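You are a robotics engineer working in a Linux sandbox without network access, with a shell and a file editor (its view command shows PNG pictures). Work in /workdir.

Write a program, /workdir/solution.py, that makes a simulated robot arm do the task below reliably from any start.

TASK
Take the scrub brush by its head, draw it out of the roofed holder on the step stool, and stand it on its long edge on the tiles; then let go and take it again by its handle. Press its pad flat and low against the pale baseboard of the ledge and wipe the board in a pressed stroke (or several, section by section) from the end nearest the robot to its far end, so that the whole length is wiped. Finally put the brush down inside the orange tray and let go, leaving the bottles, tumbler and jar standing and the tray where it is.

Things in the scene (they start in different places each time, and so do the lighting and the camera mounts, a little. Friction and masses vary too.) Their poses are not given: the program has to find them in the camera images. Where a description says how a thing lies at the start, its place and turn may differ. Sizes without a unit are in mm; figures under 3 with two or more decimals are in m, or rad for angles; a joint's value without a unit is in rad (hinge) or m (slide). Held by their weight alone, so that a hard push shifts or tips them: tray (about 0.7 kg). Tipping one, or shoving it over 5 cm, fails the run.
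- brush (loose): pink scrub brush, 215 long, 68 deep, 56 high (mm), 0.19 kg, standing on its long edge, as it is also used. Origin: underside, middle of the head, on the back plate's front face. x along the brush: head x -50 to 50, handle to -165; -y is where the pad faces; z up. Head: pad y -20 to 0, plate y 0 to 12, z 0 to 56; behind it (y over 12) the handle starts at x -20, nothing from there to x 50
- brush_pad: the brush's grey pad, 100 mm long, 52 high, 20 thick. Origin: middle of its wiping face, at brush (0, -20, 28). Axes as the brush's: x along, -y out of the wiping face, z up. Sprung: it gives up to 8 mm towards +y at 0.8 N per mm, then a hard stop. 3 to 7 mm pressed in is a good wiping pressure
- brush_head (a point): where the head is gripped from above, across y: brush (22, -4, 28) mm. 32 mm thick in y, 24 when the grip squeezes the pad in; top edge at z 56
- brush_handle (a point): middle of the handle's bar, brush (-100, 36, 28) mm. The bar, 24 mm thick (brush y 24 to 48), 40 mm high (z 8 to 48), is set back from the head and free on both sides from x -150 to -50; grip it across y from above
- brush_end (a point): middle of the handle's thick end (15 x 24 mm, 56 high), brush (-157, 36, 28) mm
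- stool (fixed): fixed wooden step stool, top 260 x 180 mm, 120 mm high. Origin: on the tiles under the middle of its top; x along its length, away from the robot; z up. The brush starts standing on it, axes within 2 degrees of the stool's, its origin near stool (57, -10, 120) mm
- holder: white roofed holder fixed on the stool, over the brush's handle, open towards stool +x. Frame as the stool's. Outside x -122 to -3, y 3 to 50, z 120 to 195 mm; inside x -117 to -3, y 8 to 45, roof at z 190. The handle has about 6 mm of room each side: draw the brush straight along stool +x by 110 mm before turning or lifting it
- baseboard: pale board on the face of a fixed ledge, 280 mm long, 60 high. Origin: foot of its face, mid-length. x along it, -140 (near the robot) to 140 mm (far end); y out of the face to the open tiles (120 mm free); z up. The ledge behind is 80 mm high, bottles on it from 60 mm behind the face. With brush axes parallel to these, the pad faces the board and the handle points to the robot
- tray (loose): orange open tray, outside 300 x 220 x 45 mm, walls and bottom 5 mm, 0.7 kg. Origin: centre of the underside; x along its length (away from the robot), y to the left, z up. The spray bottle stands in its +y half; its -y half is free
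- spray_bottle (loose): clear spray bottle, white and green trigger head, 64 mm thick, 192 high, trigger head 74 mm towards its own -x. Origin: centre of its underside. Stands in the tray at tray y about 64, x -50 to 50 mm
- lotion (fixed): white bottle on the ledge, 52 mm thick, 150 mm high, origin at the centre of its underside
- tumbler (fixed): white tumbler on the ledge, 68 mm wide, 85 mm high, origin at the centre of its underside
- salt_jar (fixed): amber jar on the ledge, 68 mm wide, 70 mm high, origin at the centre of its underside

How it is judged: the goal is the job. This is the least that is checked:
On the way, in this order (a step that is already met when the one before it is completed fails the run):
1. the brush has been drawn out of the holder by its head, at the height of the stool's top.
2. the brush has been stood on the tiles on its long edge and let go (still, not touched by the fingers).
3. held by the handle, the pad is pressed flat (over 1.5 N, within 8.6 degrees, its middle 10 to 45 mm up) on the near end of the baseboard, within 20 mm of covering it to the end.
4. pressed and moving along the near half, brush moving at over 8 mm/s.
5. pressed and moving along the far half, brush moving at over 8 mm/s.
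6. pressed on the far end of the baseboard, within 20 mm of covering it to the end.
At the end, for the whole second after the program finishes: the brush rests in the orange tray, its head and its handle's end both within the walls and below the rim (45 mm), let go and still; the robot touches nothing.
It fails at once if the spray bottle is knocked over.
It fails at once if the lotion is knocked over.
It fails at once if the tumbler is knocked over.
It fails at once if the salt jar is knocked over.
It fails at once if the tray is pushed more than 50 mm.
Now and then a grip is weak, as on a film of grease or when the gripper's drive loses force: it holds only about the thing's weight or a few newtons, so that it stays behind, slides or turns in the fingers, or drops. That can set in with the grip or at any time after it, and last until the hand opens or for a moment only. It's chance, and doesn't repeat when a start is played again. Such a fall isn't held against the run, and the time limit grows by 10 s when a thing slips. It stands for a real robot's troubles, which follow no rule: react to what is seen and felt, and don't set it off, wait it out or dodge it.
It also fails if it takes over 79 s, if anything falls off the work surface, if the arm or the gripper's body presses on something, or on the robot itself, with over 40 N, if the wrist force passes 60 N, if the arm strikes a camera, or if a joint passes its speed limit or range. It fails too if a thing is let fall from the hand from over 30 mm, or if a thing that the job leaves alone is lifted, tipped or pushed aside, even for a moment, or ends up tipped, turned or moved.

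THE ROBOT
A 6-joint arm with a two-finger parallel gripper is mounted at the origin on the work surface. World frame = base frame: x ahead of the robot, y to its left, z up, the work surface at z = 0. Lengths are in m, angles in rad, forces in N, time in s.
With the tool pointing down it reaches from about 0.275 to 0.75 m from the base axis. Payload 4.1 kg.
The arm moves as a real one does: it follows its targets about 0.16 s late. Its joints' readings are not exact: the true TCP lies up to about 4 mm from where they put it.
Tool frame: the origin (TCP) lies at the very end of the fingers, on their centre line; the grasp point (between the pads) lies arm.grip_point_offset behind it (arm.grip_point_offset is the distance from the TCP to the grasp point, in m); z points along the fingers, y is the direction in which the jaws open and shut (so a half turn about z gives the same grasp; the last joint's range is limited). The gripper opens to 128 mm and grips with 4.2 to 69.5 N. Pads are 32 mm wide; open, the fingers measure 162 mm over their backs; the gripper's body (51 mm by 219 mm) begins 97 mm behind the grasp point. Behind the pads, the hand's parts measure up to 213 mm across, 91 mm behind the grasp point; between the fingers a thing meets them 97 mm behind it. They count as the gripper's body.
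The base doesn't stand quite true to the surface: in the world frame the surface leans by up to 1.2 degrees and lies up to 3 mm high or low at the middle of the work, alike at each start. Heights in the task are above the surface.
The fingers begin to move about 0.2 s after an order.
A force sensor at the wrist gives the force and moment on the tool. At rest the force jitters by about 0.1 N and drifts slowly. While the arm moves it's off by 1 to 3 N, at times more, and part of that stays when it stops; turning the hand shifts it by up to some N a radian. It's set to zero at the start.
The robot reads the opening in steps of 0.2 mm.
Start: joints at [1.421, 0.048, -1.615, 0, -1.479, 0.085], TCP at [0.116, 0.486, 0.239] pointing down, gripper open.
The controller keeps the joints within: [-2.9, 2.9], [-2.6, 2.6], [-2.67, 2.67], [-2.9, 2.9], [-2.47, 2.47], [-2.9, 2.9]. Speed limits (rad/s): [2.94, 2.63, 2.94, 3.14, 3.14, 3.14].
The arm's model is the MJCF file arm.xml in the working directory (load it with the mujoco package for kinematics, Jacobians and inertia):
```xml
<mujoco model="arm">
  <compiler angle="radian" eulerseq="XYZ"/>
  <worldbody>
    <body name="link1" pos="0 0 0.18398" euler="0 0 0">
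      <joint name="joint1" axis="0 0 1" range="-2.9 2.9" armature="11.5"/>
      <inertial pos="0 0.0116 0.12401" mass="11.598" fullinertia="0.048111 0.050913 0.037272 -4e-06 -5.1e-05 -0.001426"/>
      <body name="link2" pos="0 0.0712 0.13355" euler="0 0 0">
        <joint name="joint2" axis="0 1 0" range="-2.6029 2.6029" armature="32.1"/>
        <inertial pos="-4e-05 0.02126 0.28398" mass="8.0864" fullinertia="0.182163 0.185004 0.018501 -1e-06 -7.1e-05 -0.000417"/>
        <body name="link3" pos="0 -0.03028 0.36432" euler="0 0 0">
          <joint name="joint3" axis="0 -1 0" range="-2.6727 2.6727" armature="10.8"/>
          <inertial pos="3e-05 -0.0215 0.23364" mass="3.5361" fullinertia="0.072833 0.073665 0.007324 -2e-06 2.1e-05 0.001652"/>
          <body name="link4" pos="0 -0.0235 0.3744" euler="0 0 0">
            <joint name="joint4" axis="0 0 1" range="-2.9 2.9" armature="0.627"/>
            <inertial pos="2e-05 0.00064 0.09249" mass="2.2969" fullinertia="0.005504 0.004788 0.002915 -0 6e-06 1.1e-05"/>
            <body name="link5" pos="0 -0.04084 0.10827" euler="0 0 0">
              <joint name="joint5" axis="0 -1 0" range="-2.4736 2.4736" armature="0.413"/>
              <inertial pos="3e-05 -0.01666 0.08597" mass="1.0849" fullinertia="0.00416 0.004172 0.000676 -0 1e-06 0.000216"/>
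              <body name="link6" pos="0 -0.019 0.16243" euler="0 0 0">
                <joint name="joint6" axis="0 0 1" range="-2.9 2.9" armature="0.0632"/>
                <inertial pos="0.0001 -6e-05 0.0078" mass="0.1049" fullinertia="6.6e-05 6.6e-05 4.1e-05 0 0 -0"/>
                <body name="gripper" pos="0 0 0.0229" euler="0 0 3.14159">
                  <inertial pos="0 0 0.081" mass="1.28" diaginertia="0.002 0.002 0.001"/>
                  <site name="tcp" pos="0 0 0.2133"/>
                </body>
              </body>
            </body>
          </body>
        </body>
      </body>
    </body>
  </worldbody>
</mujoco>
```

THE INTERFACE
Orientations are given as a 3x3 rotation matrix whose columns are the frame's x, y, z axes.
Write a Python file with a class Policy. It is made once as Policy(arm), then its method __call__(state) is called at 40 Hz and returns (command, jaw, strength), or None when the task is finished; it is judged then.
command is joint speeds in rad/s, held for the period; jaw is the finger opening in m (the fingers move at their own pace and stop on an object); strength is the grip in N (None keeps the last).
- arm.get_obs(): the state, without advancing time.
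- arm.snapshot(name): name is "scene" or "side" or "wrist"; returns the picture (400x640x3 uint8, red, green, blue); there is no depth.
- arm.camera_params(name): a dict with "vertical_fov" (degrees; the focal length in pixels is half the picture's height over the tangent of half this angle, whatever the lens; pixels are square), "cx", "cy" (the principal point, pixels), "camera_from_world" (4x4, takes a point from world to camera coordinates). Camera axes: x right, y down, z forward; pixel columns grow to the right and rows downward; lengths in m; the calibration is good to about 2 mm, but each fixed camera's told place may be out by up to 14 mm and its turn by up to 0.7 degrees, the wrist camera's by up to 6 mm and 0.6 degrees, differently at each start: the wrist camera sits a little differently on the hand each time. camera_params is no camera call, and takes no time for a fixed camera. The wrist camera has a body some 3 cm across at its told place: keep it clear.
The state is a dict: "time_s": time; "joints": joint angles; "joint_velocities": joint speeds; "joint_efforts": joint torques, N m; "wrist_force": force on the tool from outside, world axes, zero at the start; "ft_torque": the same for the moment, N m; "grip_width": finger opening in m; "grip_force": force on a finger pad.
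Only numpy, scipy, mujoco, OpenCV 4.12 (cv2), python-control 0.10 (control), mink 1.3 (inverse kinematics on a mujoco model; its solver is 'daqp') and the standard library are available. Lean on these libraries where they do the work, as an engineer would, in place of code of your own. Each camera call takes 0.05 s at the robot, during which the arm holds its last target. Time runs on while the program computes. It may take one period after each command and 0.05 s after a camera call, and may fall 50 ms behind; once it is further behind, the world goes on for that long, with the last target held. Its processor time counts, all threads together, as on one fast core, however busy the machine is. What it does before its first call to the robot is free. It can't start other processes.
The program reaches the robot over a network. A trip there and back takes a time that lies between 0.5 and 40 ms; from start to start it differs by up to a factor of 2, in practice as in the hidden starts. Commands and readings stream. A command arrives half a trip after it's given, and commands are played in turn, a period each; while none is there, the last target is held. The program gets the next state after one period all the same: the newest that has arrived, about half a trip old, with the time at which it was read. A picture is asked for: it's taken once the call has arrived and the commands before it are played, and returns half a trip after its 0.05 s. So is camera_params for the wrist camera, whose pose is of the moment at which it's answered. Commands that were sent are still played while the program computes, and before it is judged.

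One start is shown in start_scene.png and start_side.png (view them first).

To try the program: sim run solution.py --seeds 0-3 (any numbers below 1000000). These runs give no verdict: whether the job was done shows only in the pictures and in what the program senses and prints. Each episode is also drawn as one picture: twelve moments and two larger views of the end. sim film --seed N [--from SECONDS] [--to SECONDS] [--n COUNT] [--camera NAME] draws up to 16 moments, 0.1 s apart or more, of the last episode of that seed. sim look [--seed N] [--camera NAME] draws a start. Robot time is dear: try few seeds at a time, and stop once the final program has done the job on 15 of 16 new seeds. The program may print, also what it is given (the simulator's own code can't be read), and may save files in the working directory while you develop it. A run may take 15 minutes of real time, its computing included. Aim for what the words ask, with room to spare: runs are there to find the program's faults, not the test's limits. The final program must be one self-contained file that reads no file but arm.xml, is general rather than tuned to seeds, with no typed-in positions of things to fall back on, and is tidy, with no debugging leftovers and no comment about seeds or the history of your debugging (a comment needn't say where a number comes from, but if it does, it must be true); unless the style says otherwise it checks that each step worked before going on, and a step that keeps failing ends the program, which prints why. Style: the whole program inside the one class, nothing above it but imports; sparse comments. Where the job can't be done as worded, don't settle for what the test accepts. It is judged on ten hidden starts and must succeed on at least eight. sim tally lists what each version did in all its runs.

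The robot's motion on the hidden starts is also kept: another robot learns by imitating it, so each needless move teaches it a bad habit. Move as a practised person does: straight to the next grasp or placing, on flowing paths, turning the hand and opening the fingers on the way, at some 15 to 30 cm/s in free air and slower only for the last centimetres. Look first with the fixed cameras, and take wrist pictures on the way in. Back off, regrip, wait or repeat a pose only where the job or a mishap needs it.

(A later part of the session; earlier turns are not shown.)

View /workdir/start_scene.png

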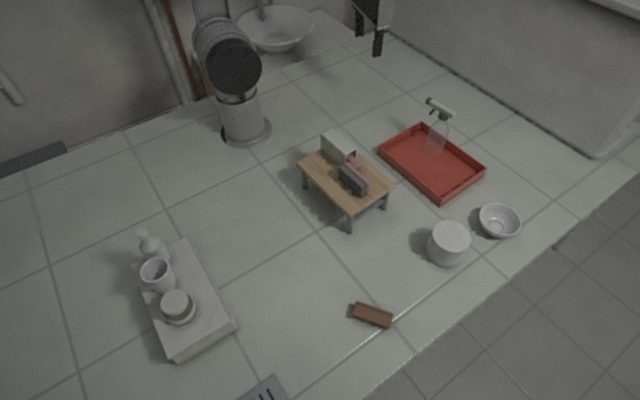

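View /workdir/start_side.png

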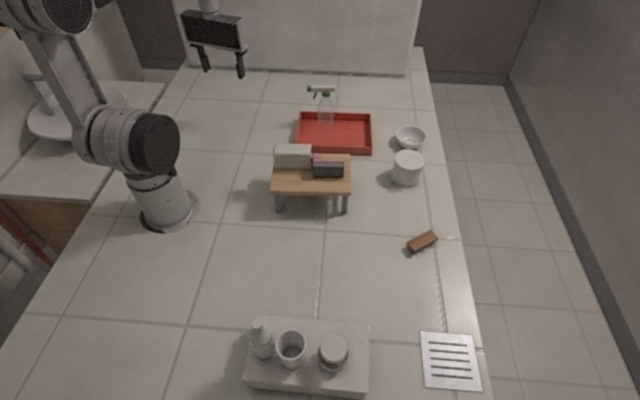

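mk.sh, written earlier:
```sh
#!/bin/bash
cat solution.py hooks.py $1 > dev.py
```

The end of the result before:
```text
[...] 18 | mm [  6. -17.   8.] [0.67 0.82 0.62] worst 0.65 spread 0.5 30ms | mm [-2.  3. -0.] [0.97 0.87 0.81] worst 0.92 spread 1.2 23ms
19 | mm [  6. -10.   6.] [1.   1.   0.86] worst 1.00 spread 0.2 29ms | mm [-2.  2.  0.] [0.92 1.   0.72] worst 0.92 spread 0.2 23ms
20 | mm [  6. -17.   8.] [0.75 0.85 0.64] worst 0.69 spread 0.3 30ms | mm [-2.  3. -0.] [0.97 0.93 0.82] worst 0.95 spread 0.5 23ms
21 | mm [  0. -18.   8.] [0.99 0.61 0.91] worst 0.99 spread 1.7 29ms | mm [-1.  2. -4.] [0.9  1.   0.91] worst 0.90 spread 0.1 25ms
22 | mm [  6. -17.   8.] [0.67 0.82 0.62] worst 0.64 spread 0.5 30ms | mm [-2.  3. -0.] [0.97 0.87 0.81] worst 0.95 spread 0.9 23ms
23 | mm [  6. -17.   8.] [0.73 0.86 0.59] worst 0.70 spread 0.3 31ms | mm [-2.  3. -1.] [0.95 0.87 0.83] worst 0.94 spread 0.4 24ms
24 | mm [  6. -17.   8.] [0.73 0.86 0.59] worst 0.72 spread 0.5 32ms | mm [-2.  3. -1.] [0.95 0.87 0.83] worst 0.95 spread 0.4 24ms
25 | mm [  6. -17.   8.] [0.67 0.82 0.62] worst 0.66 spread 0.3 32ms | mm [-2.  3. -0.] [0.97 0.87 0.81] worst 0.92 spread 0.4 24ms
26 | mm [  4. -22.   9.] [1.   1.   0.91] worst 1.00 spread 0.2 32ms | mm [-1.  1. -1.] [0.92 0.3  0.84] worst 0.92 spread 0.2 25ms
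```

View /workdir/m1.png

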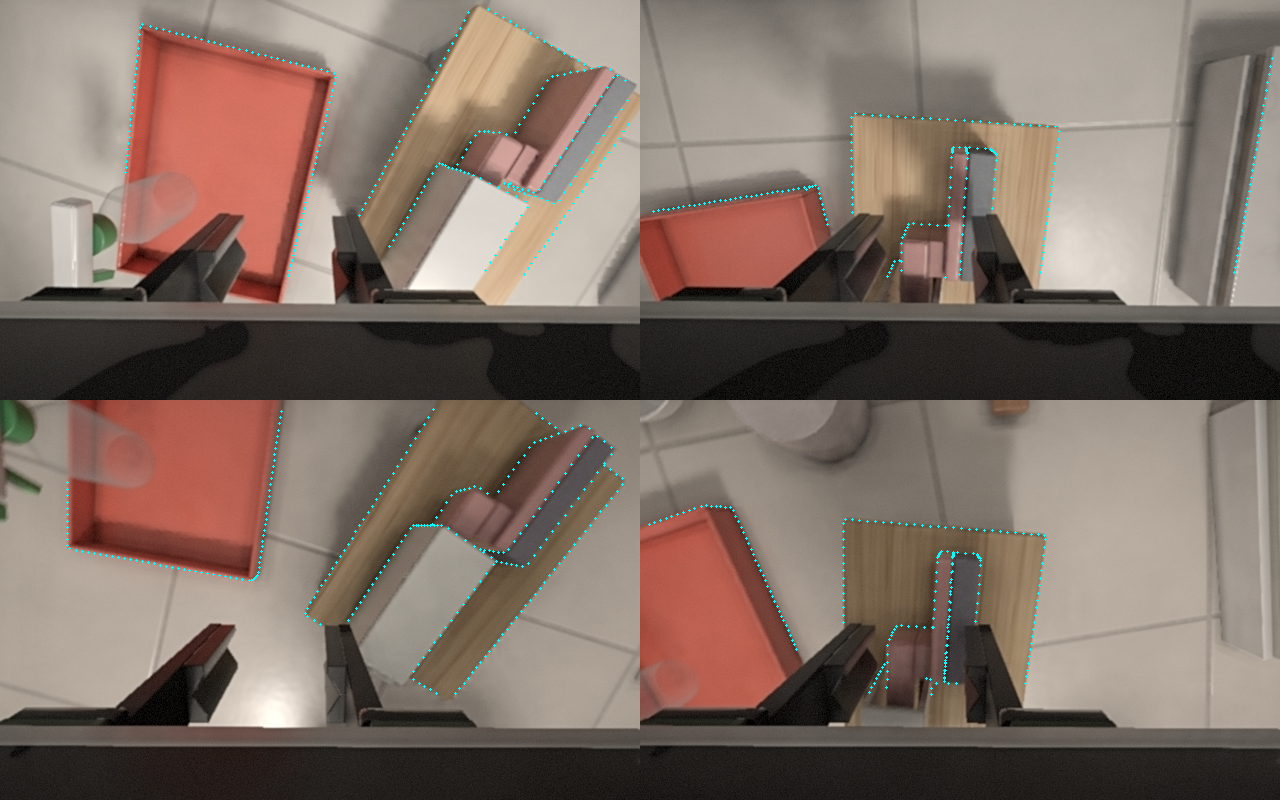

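```bash
cd /workdir && awk 'length>120{print NR": "length}' solution.py; python -m pyflakes solution.py; ./mk.sh && sim run dev.py --seeds 109 | sed 's/np.float64//g' && python stats.py 27 && python plot.py 27
```

View /workdir/m1.png

```text
seed 109: ran (24.65 s, 0.5 s of it while the program computed)
  peaks (forces smoothed over 0.04 s; joint_speed as a share of its limit): {'wrist_N': 16.76, 'joint_speed': 0.27}
  printed:
    0.26 survey {'stool': [501.0, -9.6, -6.4], 'tray': [394.1, 254.8, 6.5], 'ledge': [538.9, -311.6, 0.1], 'bottle': [-43.0, 61.0, 2.9]}
    4.68 took [20.7, 0.0, 26.7, 0.0, -0.1, 0.0] w 0.0229
    5.86 place [-108.0, 72.0, 0.0, 0.0, -0.0, 0.0]
    8.86 let go, off by [1.1, -0.5, 1.7]
    11.52 took [-122.7, 36.0, 27.3, 0.0, -0.1, 0.0] w 0.0238
    11.52 stroke [-0.096  -0.096   0.096   0.096   0.0474]
    16.73 in hand [0.638 0.002 0.002 0.014]
    19.52 in hand [0.981 0.001 0.    0.003]
    21.80 let go, off by [0.8, -0.6, -2.7]
    23.33 in tray [83.0, 39.5, 4.9, 59.9, -0.0, 0.0]
    Done.
    log 27
seed 109 drawn, picture: /workdir/pics/film_82_109.png
1 run
r27 W 1.55 com x -0.051 y 0.028 0.023 dev 0.024 0.035 | x -95..97 press 5.4..7.4 z 5.3..6.0 face -1.6 -2.5 v0 7.7 Mz/F 0.111+-0.123 My 0.37..1.60
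     2.8:st1.00,tr1.00,br0.89 3.7:st0.93,tr0.36,le1.00,br0.89 10.5:st0.95,tr0.00,le0.83,br0.88 16.7:st0.00,tr0.00,le0.56 16.7:br0.64 19.5:st1.00,tr0.34,le0.00 19.5:br0.98 23.3:st0.10,tr0.57,le0.00,br0.70
```

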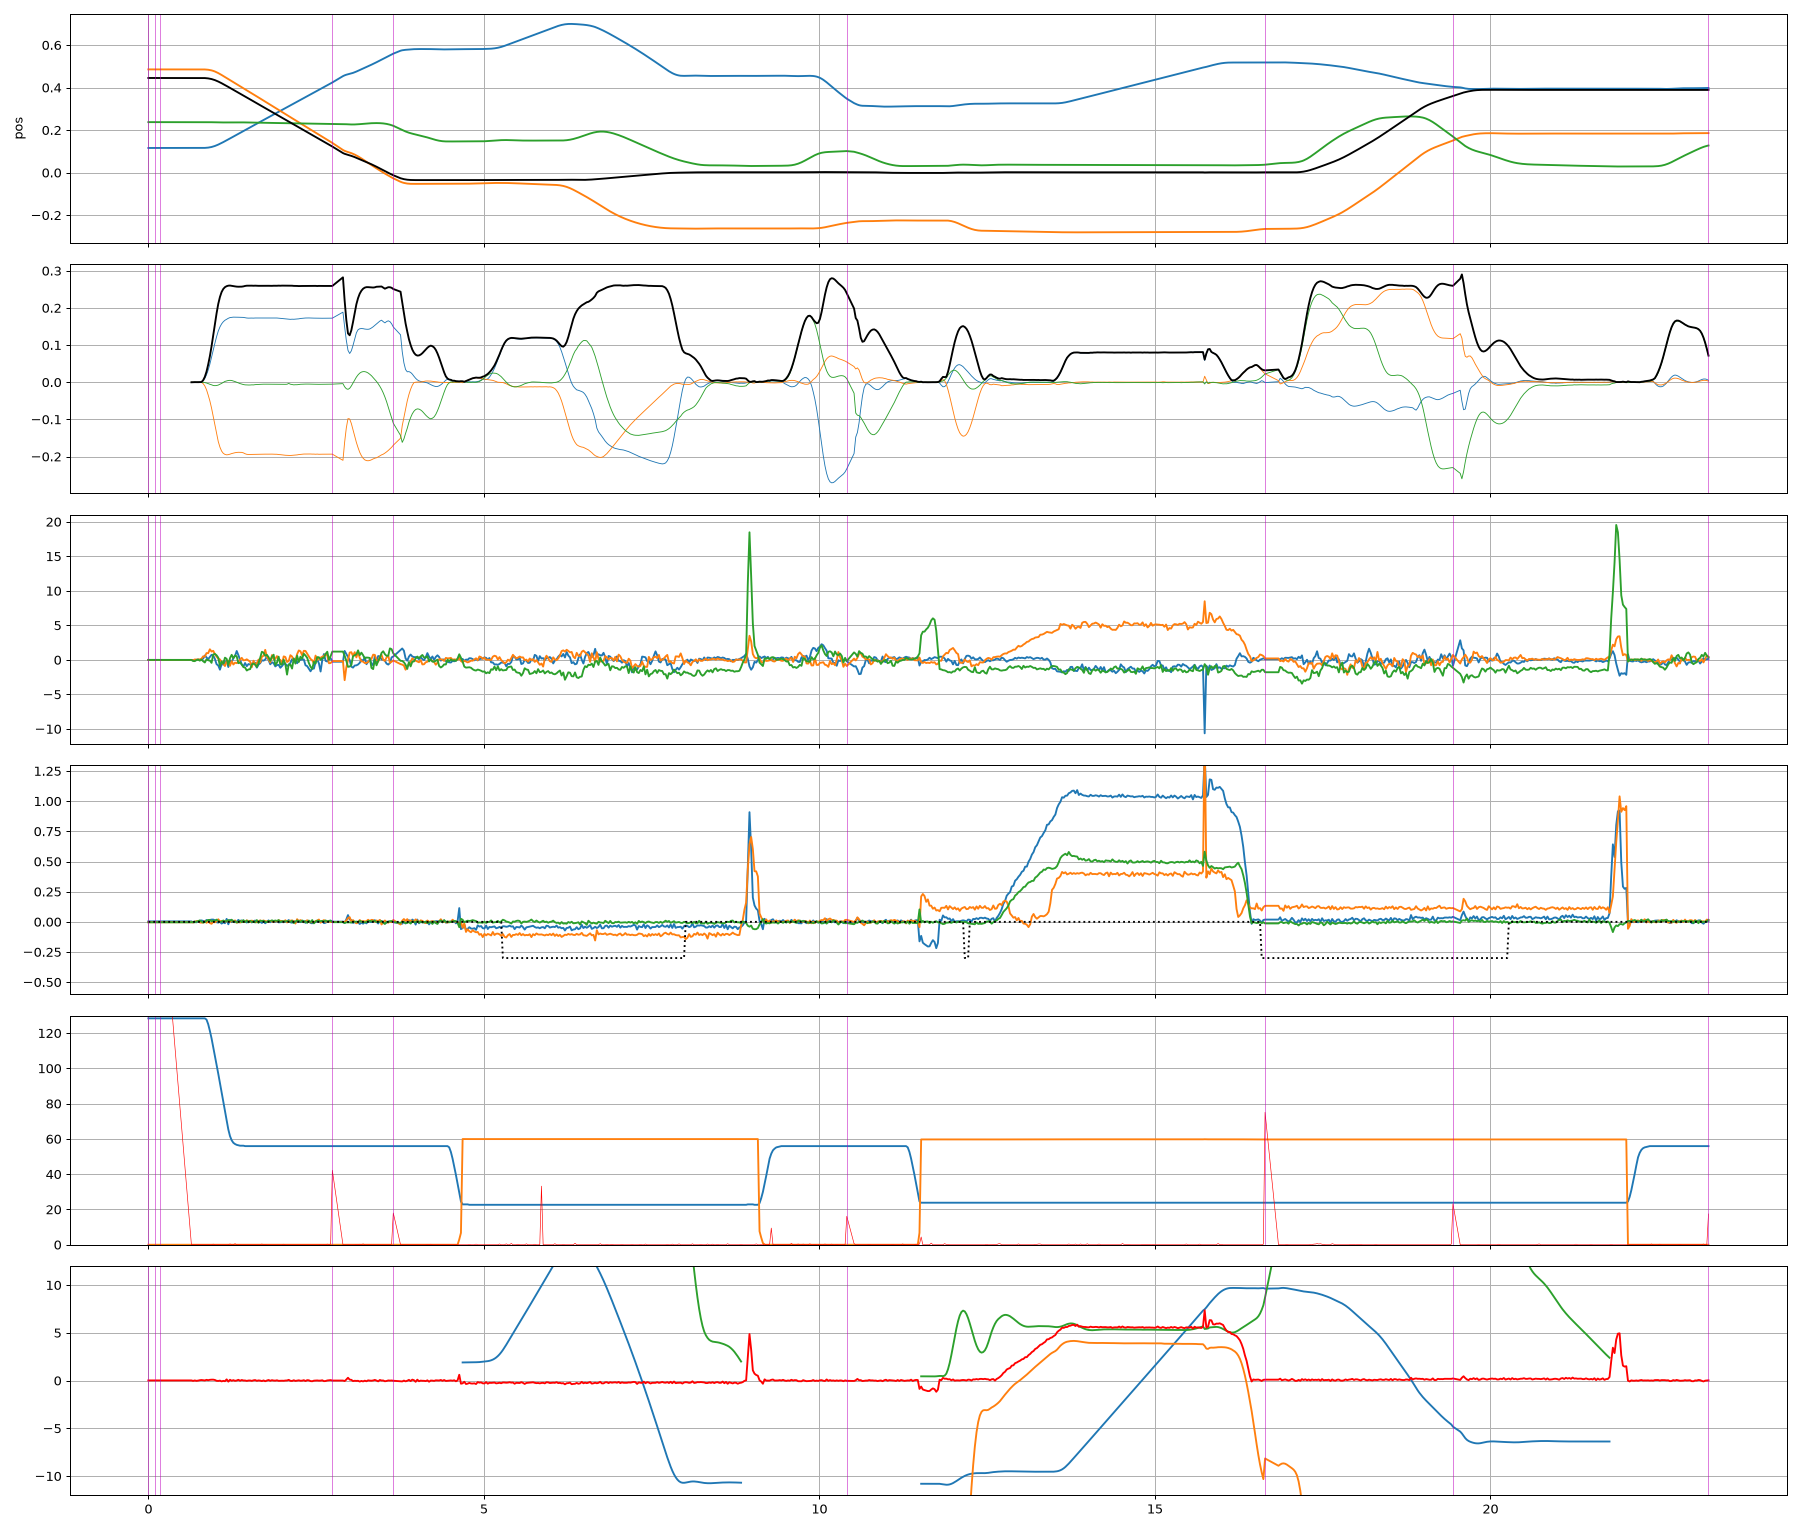

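```bash
cd /workdir && sim run solution.py --seeds 200-203 | grep -v drawn
```

```text
seed 200: ran (24.42 s, 0.54 s of it while the program computed)
  peaks (forces smoothed over 0.04 s; joint_speed as a share of its limit): {'wrist_N': 17.32, 'joint_speed': 0.29}
  printed:
    Done.
seed 201: ran (25.63 s, 0.55 s of it while the program computed)
  peaks (forces smoothed over 0.04 s; joint_speed as a share of its limit): {'wrist_N': 17.93, 'joint_speed': 0.37}
  printed:
    Done.
seed 202: ran (28.45 s, 0.61 s of it while the program computed)
  peaks (forces smoothed over 0.04 s; joint_speed as a share of its limit): {'wrist_N': 5.45, 'joint_speed': 0.28}
  printed:
    At 13.6 s the grip has gone weak.
    Done.
seed 203: ran (32.37 s, 0.84 s of it while the program computed)
  peaks (forces smoothed over 0.04 s; joint_speed as a share of its limit): {'wrist_N': 7.88, 'joint_speed': 0.28}
  printed:
    At 11.3 s the grip has gone weak.
    At 17.5 s the grip has gone weak.
    Done.
4 run
```

```bash
cd /workdir && sim film --seed 203 --from 10.5 --to 27 --n 16 --camera wrist; sim run solution.py --seeds 204-207; ls pics | grep _20
```

```text
picture: /workdir/pics/part_6_203.png
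seed 204: ran (24.67 s, 0.49 s of it while the program computed)
  peaks (forces smoothed over 0.04 s; joint_speed as a share of its limit): {'wrist_N': 14.55, 'joint_speed': 0.28}
  printed:
    Done.
seed 205: ran (24.91 s, 0.46 s of it while the program computed)
  peaks (forces smoothed over 0.04 s; joint_speed as a share of its limit): {'wrist_N': 16.2, 'joint_speed': 0.28}
  printed:
    Done.
seed 206: ran (24.49 s, 0.46 s of it while the program computed)
  peaks (forces smoothed over 0.04 s; joint_speed as a share of its limit): {'wrist_N': 11.99, 'joint_speed': 0.36}
  printed:
    Done.
seed 207: ran (24.93 s, 0.51 s of it while the program computed)
  peaks (forces smoothed over 0.04 s; joint_speed as a share of its limit): {'wrist_N': 19.04, 'joint_speed': 0.28}
  printed:
    Done.
seed 204 drawn, picture: /workdir/pics/film_90_204.png
seed 205 drawn, picture: /workdir/pics/film_90_205.png
seed 206 drawn, picture: /workdir/pics/film_90_206.png
seed 207 drawn, picture: /workdir/pics/film_90_207.png
4 run
film_86_200.png
film_86_201.png
film_86_202.png
film_86_203.png
film_90_204.png
film_90_205.png
film_90_206.png
film_90_207.png
part_6_203.png
```

View /workdir/pics/part_6_203.png

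```bash
cd /workdir && sim run solution.py --seeds 208-211 | grep -v drawn
```

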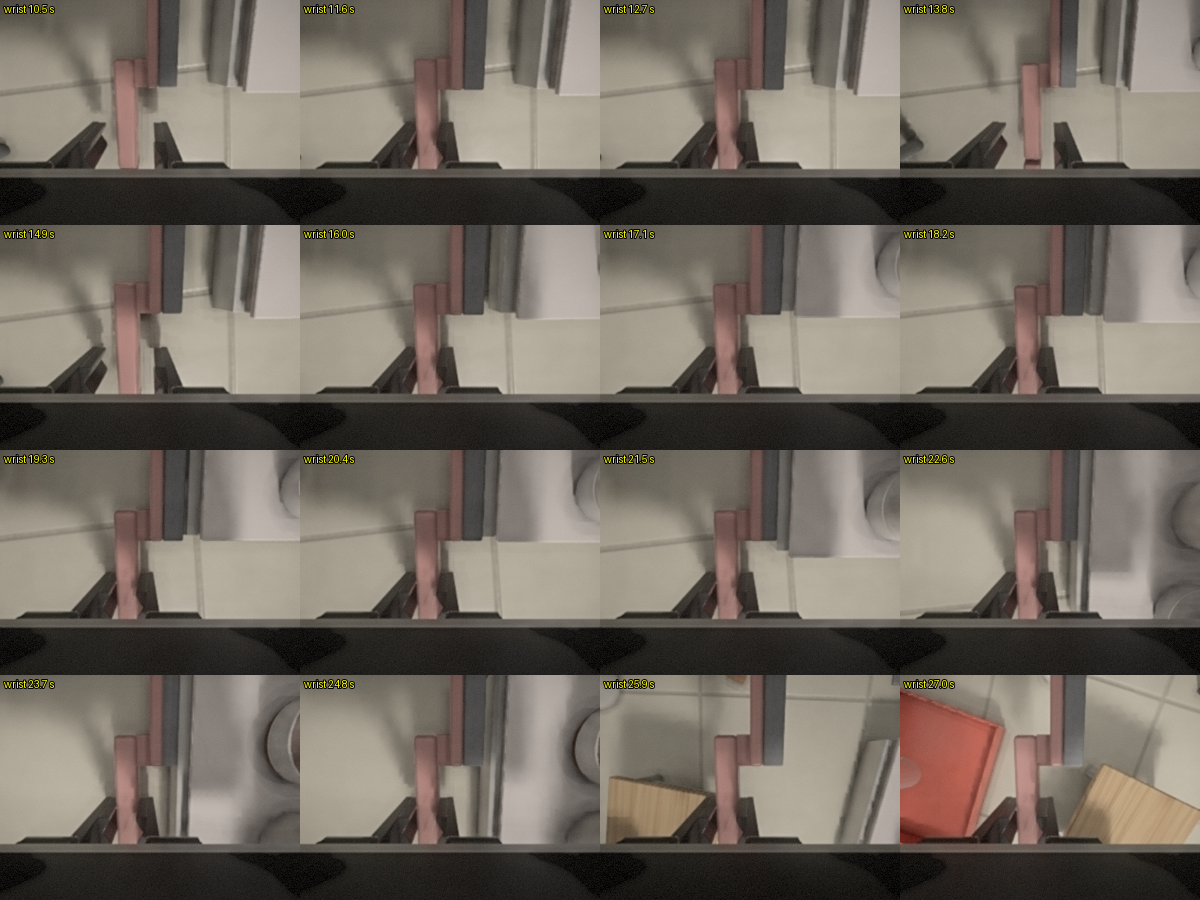

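```text
seed 208: ran (24.55 s, 0.55 s of it while the program computed)
  peaks (forces smoothed over 0.04 s; joint_speed as a share of its limit): {'wrist_N': 13.53, 'joint_speed': 0.31}
  printed:
    Done.
seed 209: ran (25.6 s, 0.55 s of it while the program computed)
  peaks (forces smoothed over 0.04 s; joint_speed as a share of its limit): {'wrist_N': 15.39, 'joint_speed': 0.28}
  printed:
    Done.
seed 210: ran (28.82 s, 0.7 s of it while the program computed)
  peaks (forces smoothed over 0.04 s; joint_speed as a share of its limit): {'wrist_N': 5.55, 'joint_speed': 0.26}
  printed:
    At 14.3 s the grip has gone weak.
    Done.
seed 211: ran (24.2 s, 0.49 s of it while the program computed)
  peaks (forces smoothed over 0.04 s; joint_speed as a share of its limit): {'wrist_N': 15.4, 'joint_speed': 0.29}
  printed:
    Done.
4 run
```

```bash
cd /workdir && sim run solution.py --seeds 212-215 | grep -v drawn; sim tally | tail -8
```

```text
seed 212: ran (25.07 s, 0.47 s of it while the program computed)
  peaks (forces smoothed over 0.04 s; joint_speed as a share of its limit): {'wrist_N': 12.85, 'joint_speed': 0.4}
  printed:
    Done.
seed 213: ran (24.66 s, 0.54 s of it while the program computed)
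  peaks (forces smoothed over 0.04 s; joint_speed as a share of its limit): {'wrist_N': 11.07, 'joint_speed': 0.31}
  printed:
    Done.
seed 214: ran (30.32 s, 0.68 s of it while the program computed)
  peaks (forces smoothed over 0.04 s; joint_speed as a share of its limit): {'wrist_N': 11.99, 'joint_speed': 0.28}
  printed:
    At 12.8 s the grip has gone weak.
    Done.
seed 215: ran (29.78 s, 0.64 s of it while the program computed)
  peaks (forces smoothed over 0.04 s; joint_speed as a share of its limit): {'wrist_N': 14.76, 'joint_speed': 0.32}
  printed:
    At 12.4 s the grip has gone weak.
    Done.
4 run
version 21, dev.py: 1 runs, on seeds 15; peak wrist force 13 N, highest fall 54 mm, largest shift of a thing to be left alone 0 mm
version 22, dev.py: 1 runs, on seeds 15; peak wrist force 20 N, highest fall 0 mm, largest shift of a thing to be left alone 0 mm
version 23, dev.py: 1 runs, on seeds 15; peak wrist force 6 N, highest fall 0 mm, largest shift of a thing to be left alone 0 mm
version 24, solution.py: 12 runs, on seeds 100-111; peak wrist force 38 N, highest fall 0 mm, largest shift of a thing to be left alone 0 mm
version 25, dev.py: 1 runs, on seeds 109; peak wrist force 66 N, highest fall 0 mm, largest shift of a thing to be left alone 0 mm
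version 26, dev.py: 1 runs, on seeds 109; peak wrist force 6 N, highest fall 0 mm, largest shift of a thing to be left alone 0 mm
version 27, dev.py: 1 runs, on seeds 109; peak wrist force 17 N, highest fall 0 mm, largest shift of a thing to be left alone 0 mm
version 28, solution.py as it stands: 16 runs, on seeds 200-215; peak wrist force 19 N, highest fall 0 mm, largest shift of a thing to be left alone 0 mm
```

```bash
cd /workdir && python - <<'EOF'
import cv2,glob,numpy as np
I=[]
for s in range(200,216):
    im=cv2.imread(glob.glob(f'pics/film_*_{s}.png')[0])[675:]
    t=np.hstack([cv2.resize(im[:340,:600],(300,170)),cv2.resize(im[60:440,760:1060],(170,215))[:215]][:1]); 
    a=cv2.resize(im[:340,30:570],(340,215)); b=cv2.resize(im[60:440,770:1070],(170,215))
    t=np.hstack([a,b]); cv2.putText(t,str(s),(5,20),0,.7,(0,255,255),2); I.append(t)
cv2.imwrite('m1.png',np.vstack([np.hstack(I[i:i+4]) for i in range(0,16,4)]))
EOF
for a in "202 17 22" "210 17.5 22.5" "214 19 24" "215 18.5 23.5"; do set -- $a; sim film --seed $1 --from $2 --to $3 --n 8 --camera wrist; done
python - <<'EOF'
import cv2,glob,numpy as np
cv2.imwrite('/workdir/m2.png',np.vstack([cv2.imread(glob.glob(f'/workdir/pics/part_*_{s}.png')[0]) for s in (202,210,214,215)]))
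EOF
```

View /workdir/m1.png

View /workdir/m2.png

```bash
cd /workdir && head -12 solution.py; grep -n "print(\|open(\|seed\|TEST\|debug" solution.py; wc -l solution.py; sim tally | head -3
```

```text
picture: /workdir/pics/part_7_202.png
picture: /workdir/pics/part_8_210.png
picture: /workdir/pics/part_9_214.png
picture: /workdir/pics/part_10_215.png
```

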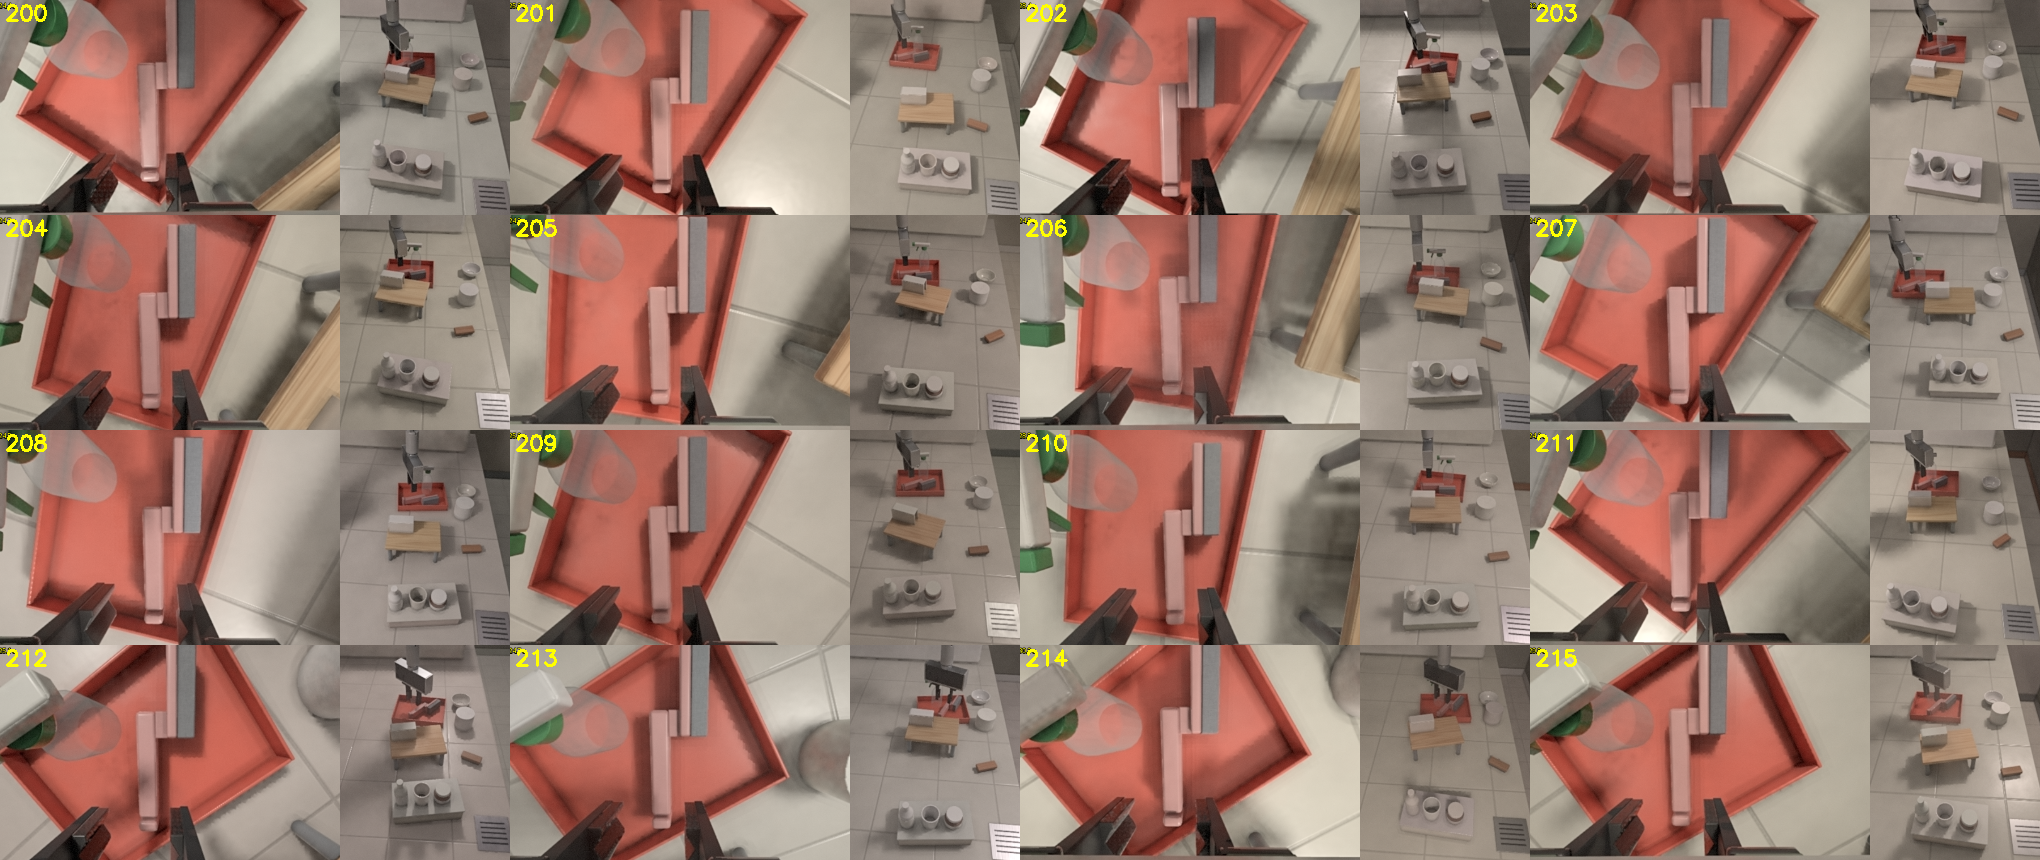

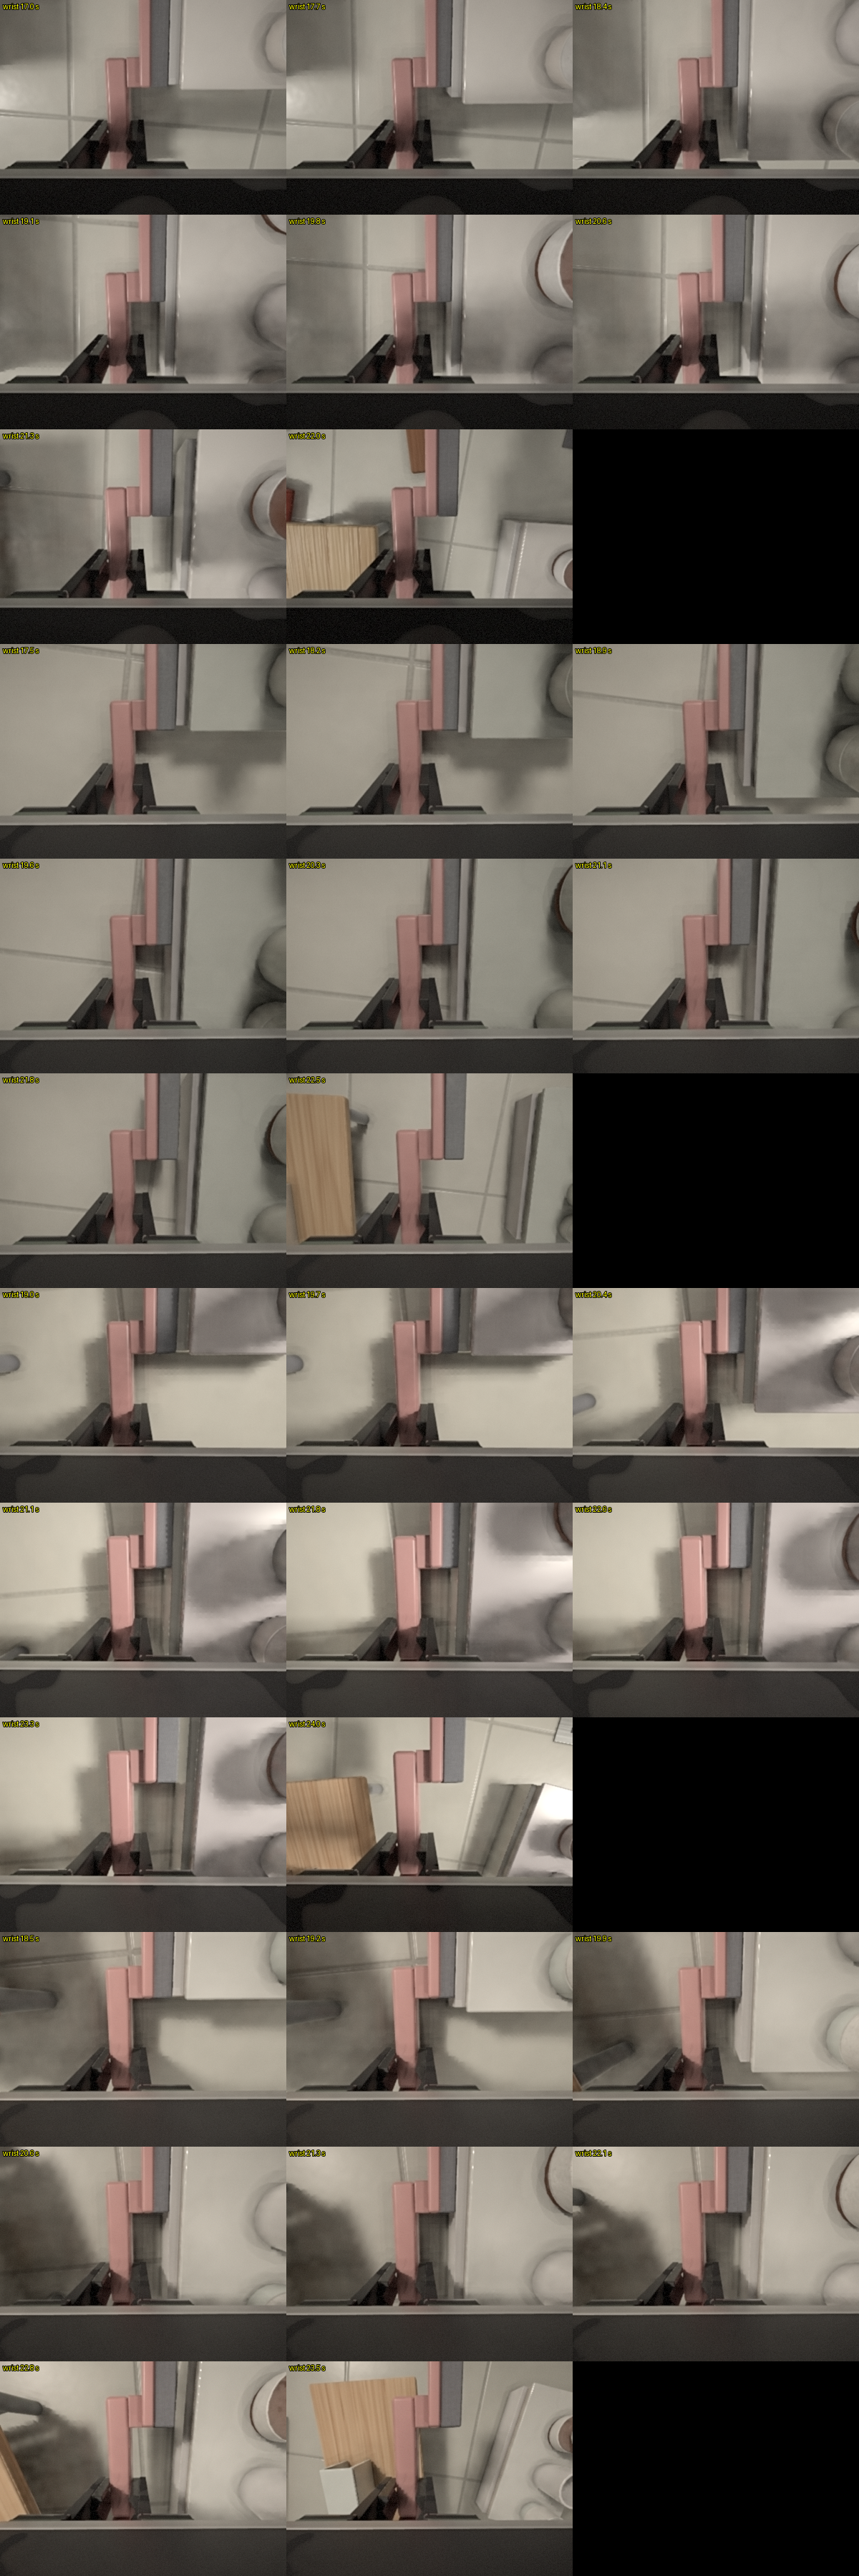

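```text
import itertools
from collections import deque, namedtuple

import cv2
import mink
import mujoco
import numpy as np
from scipy.interpolate import CubicHermiteSpline
from scipy.spatial import ConvexHull


class Policy:
1156:                    print(f'At {self.state["time_s"]:.1f} s {mishap}.')
1164:            print('Done.')
1166:            print(f'Stopped: {reason}.')
1166 solution.py
versions 1-16: 60 runs
version 17, dev.py: 1 runs, on seeds 17; peak wrist force 12 N, highest fall 72 mm, largest shift of a thing to be left alone 0 mm
version 18, dev.py: 1 runs, on seeds 15; peak wrist force 12 N, highest fall 32 mm, largest shift of a thing to be left alone 0 mm
```

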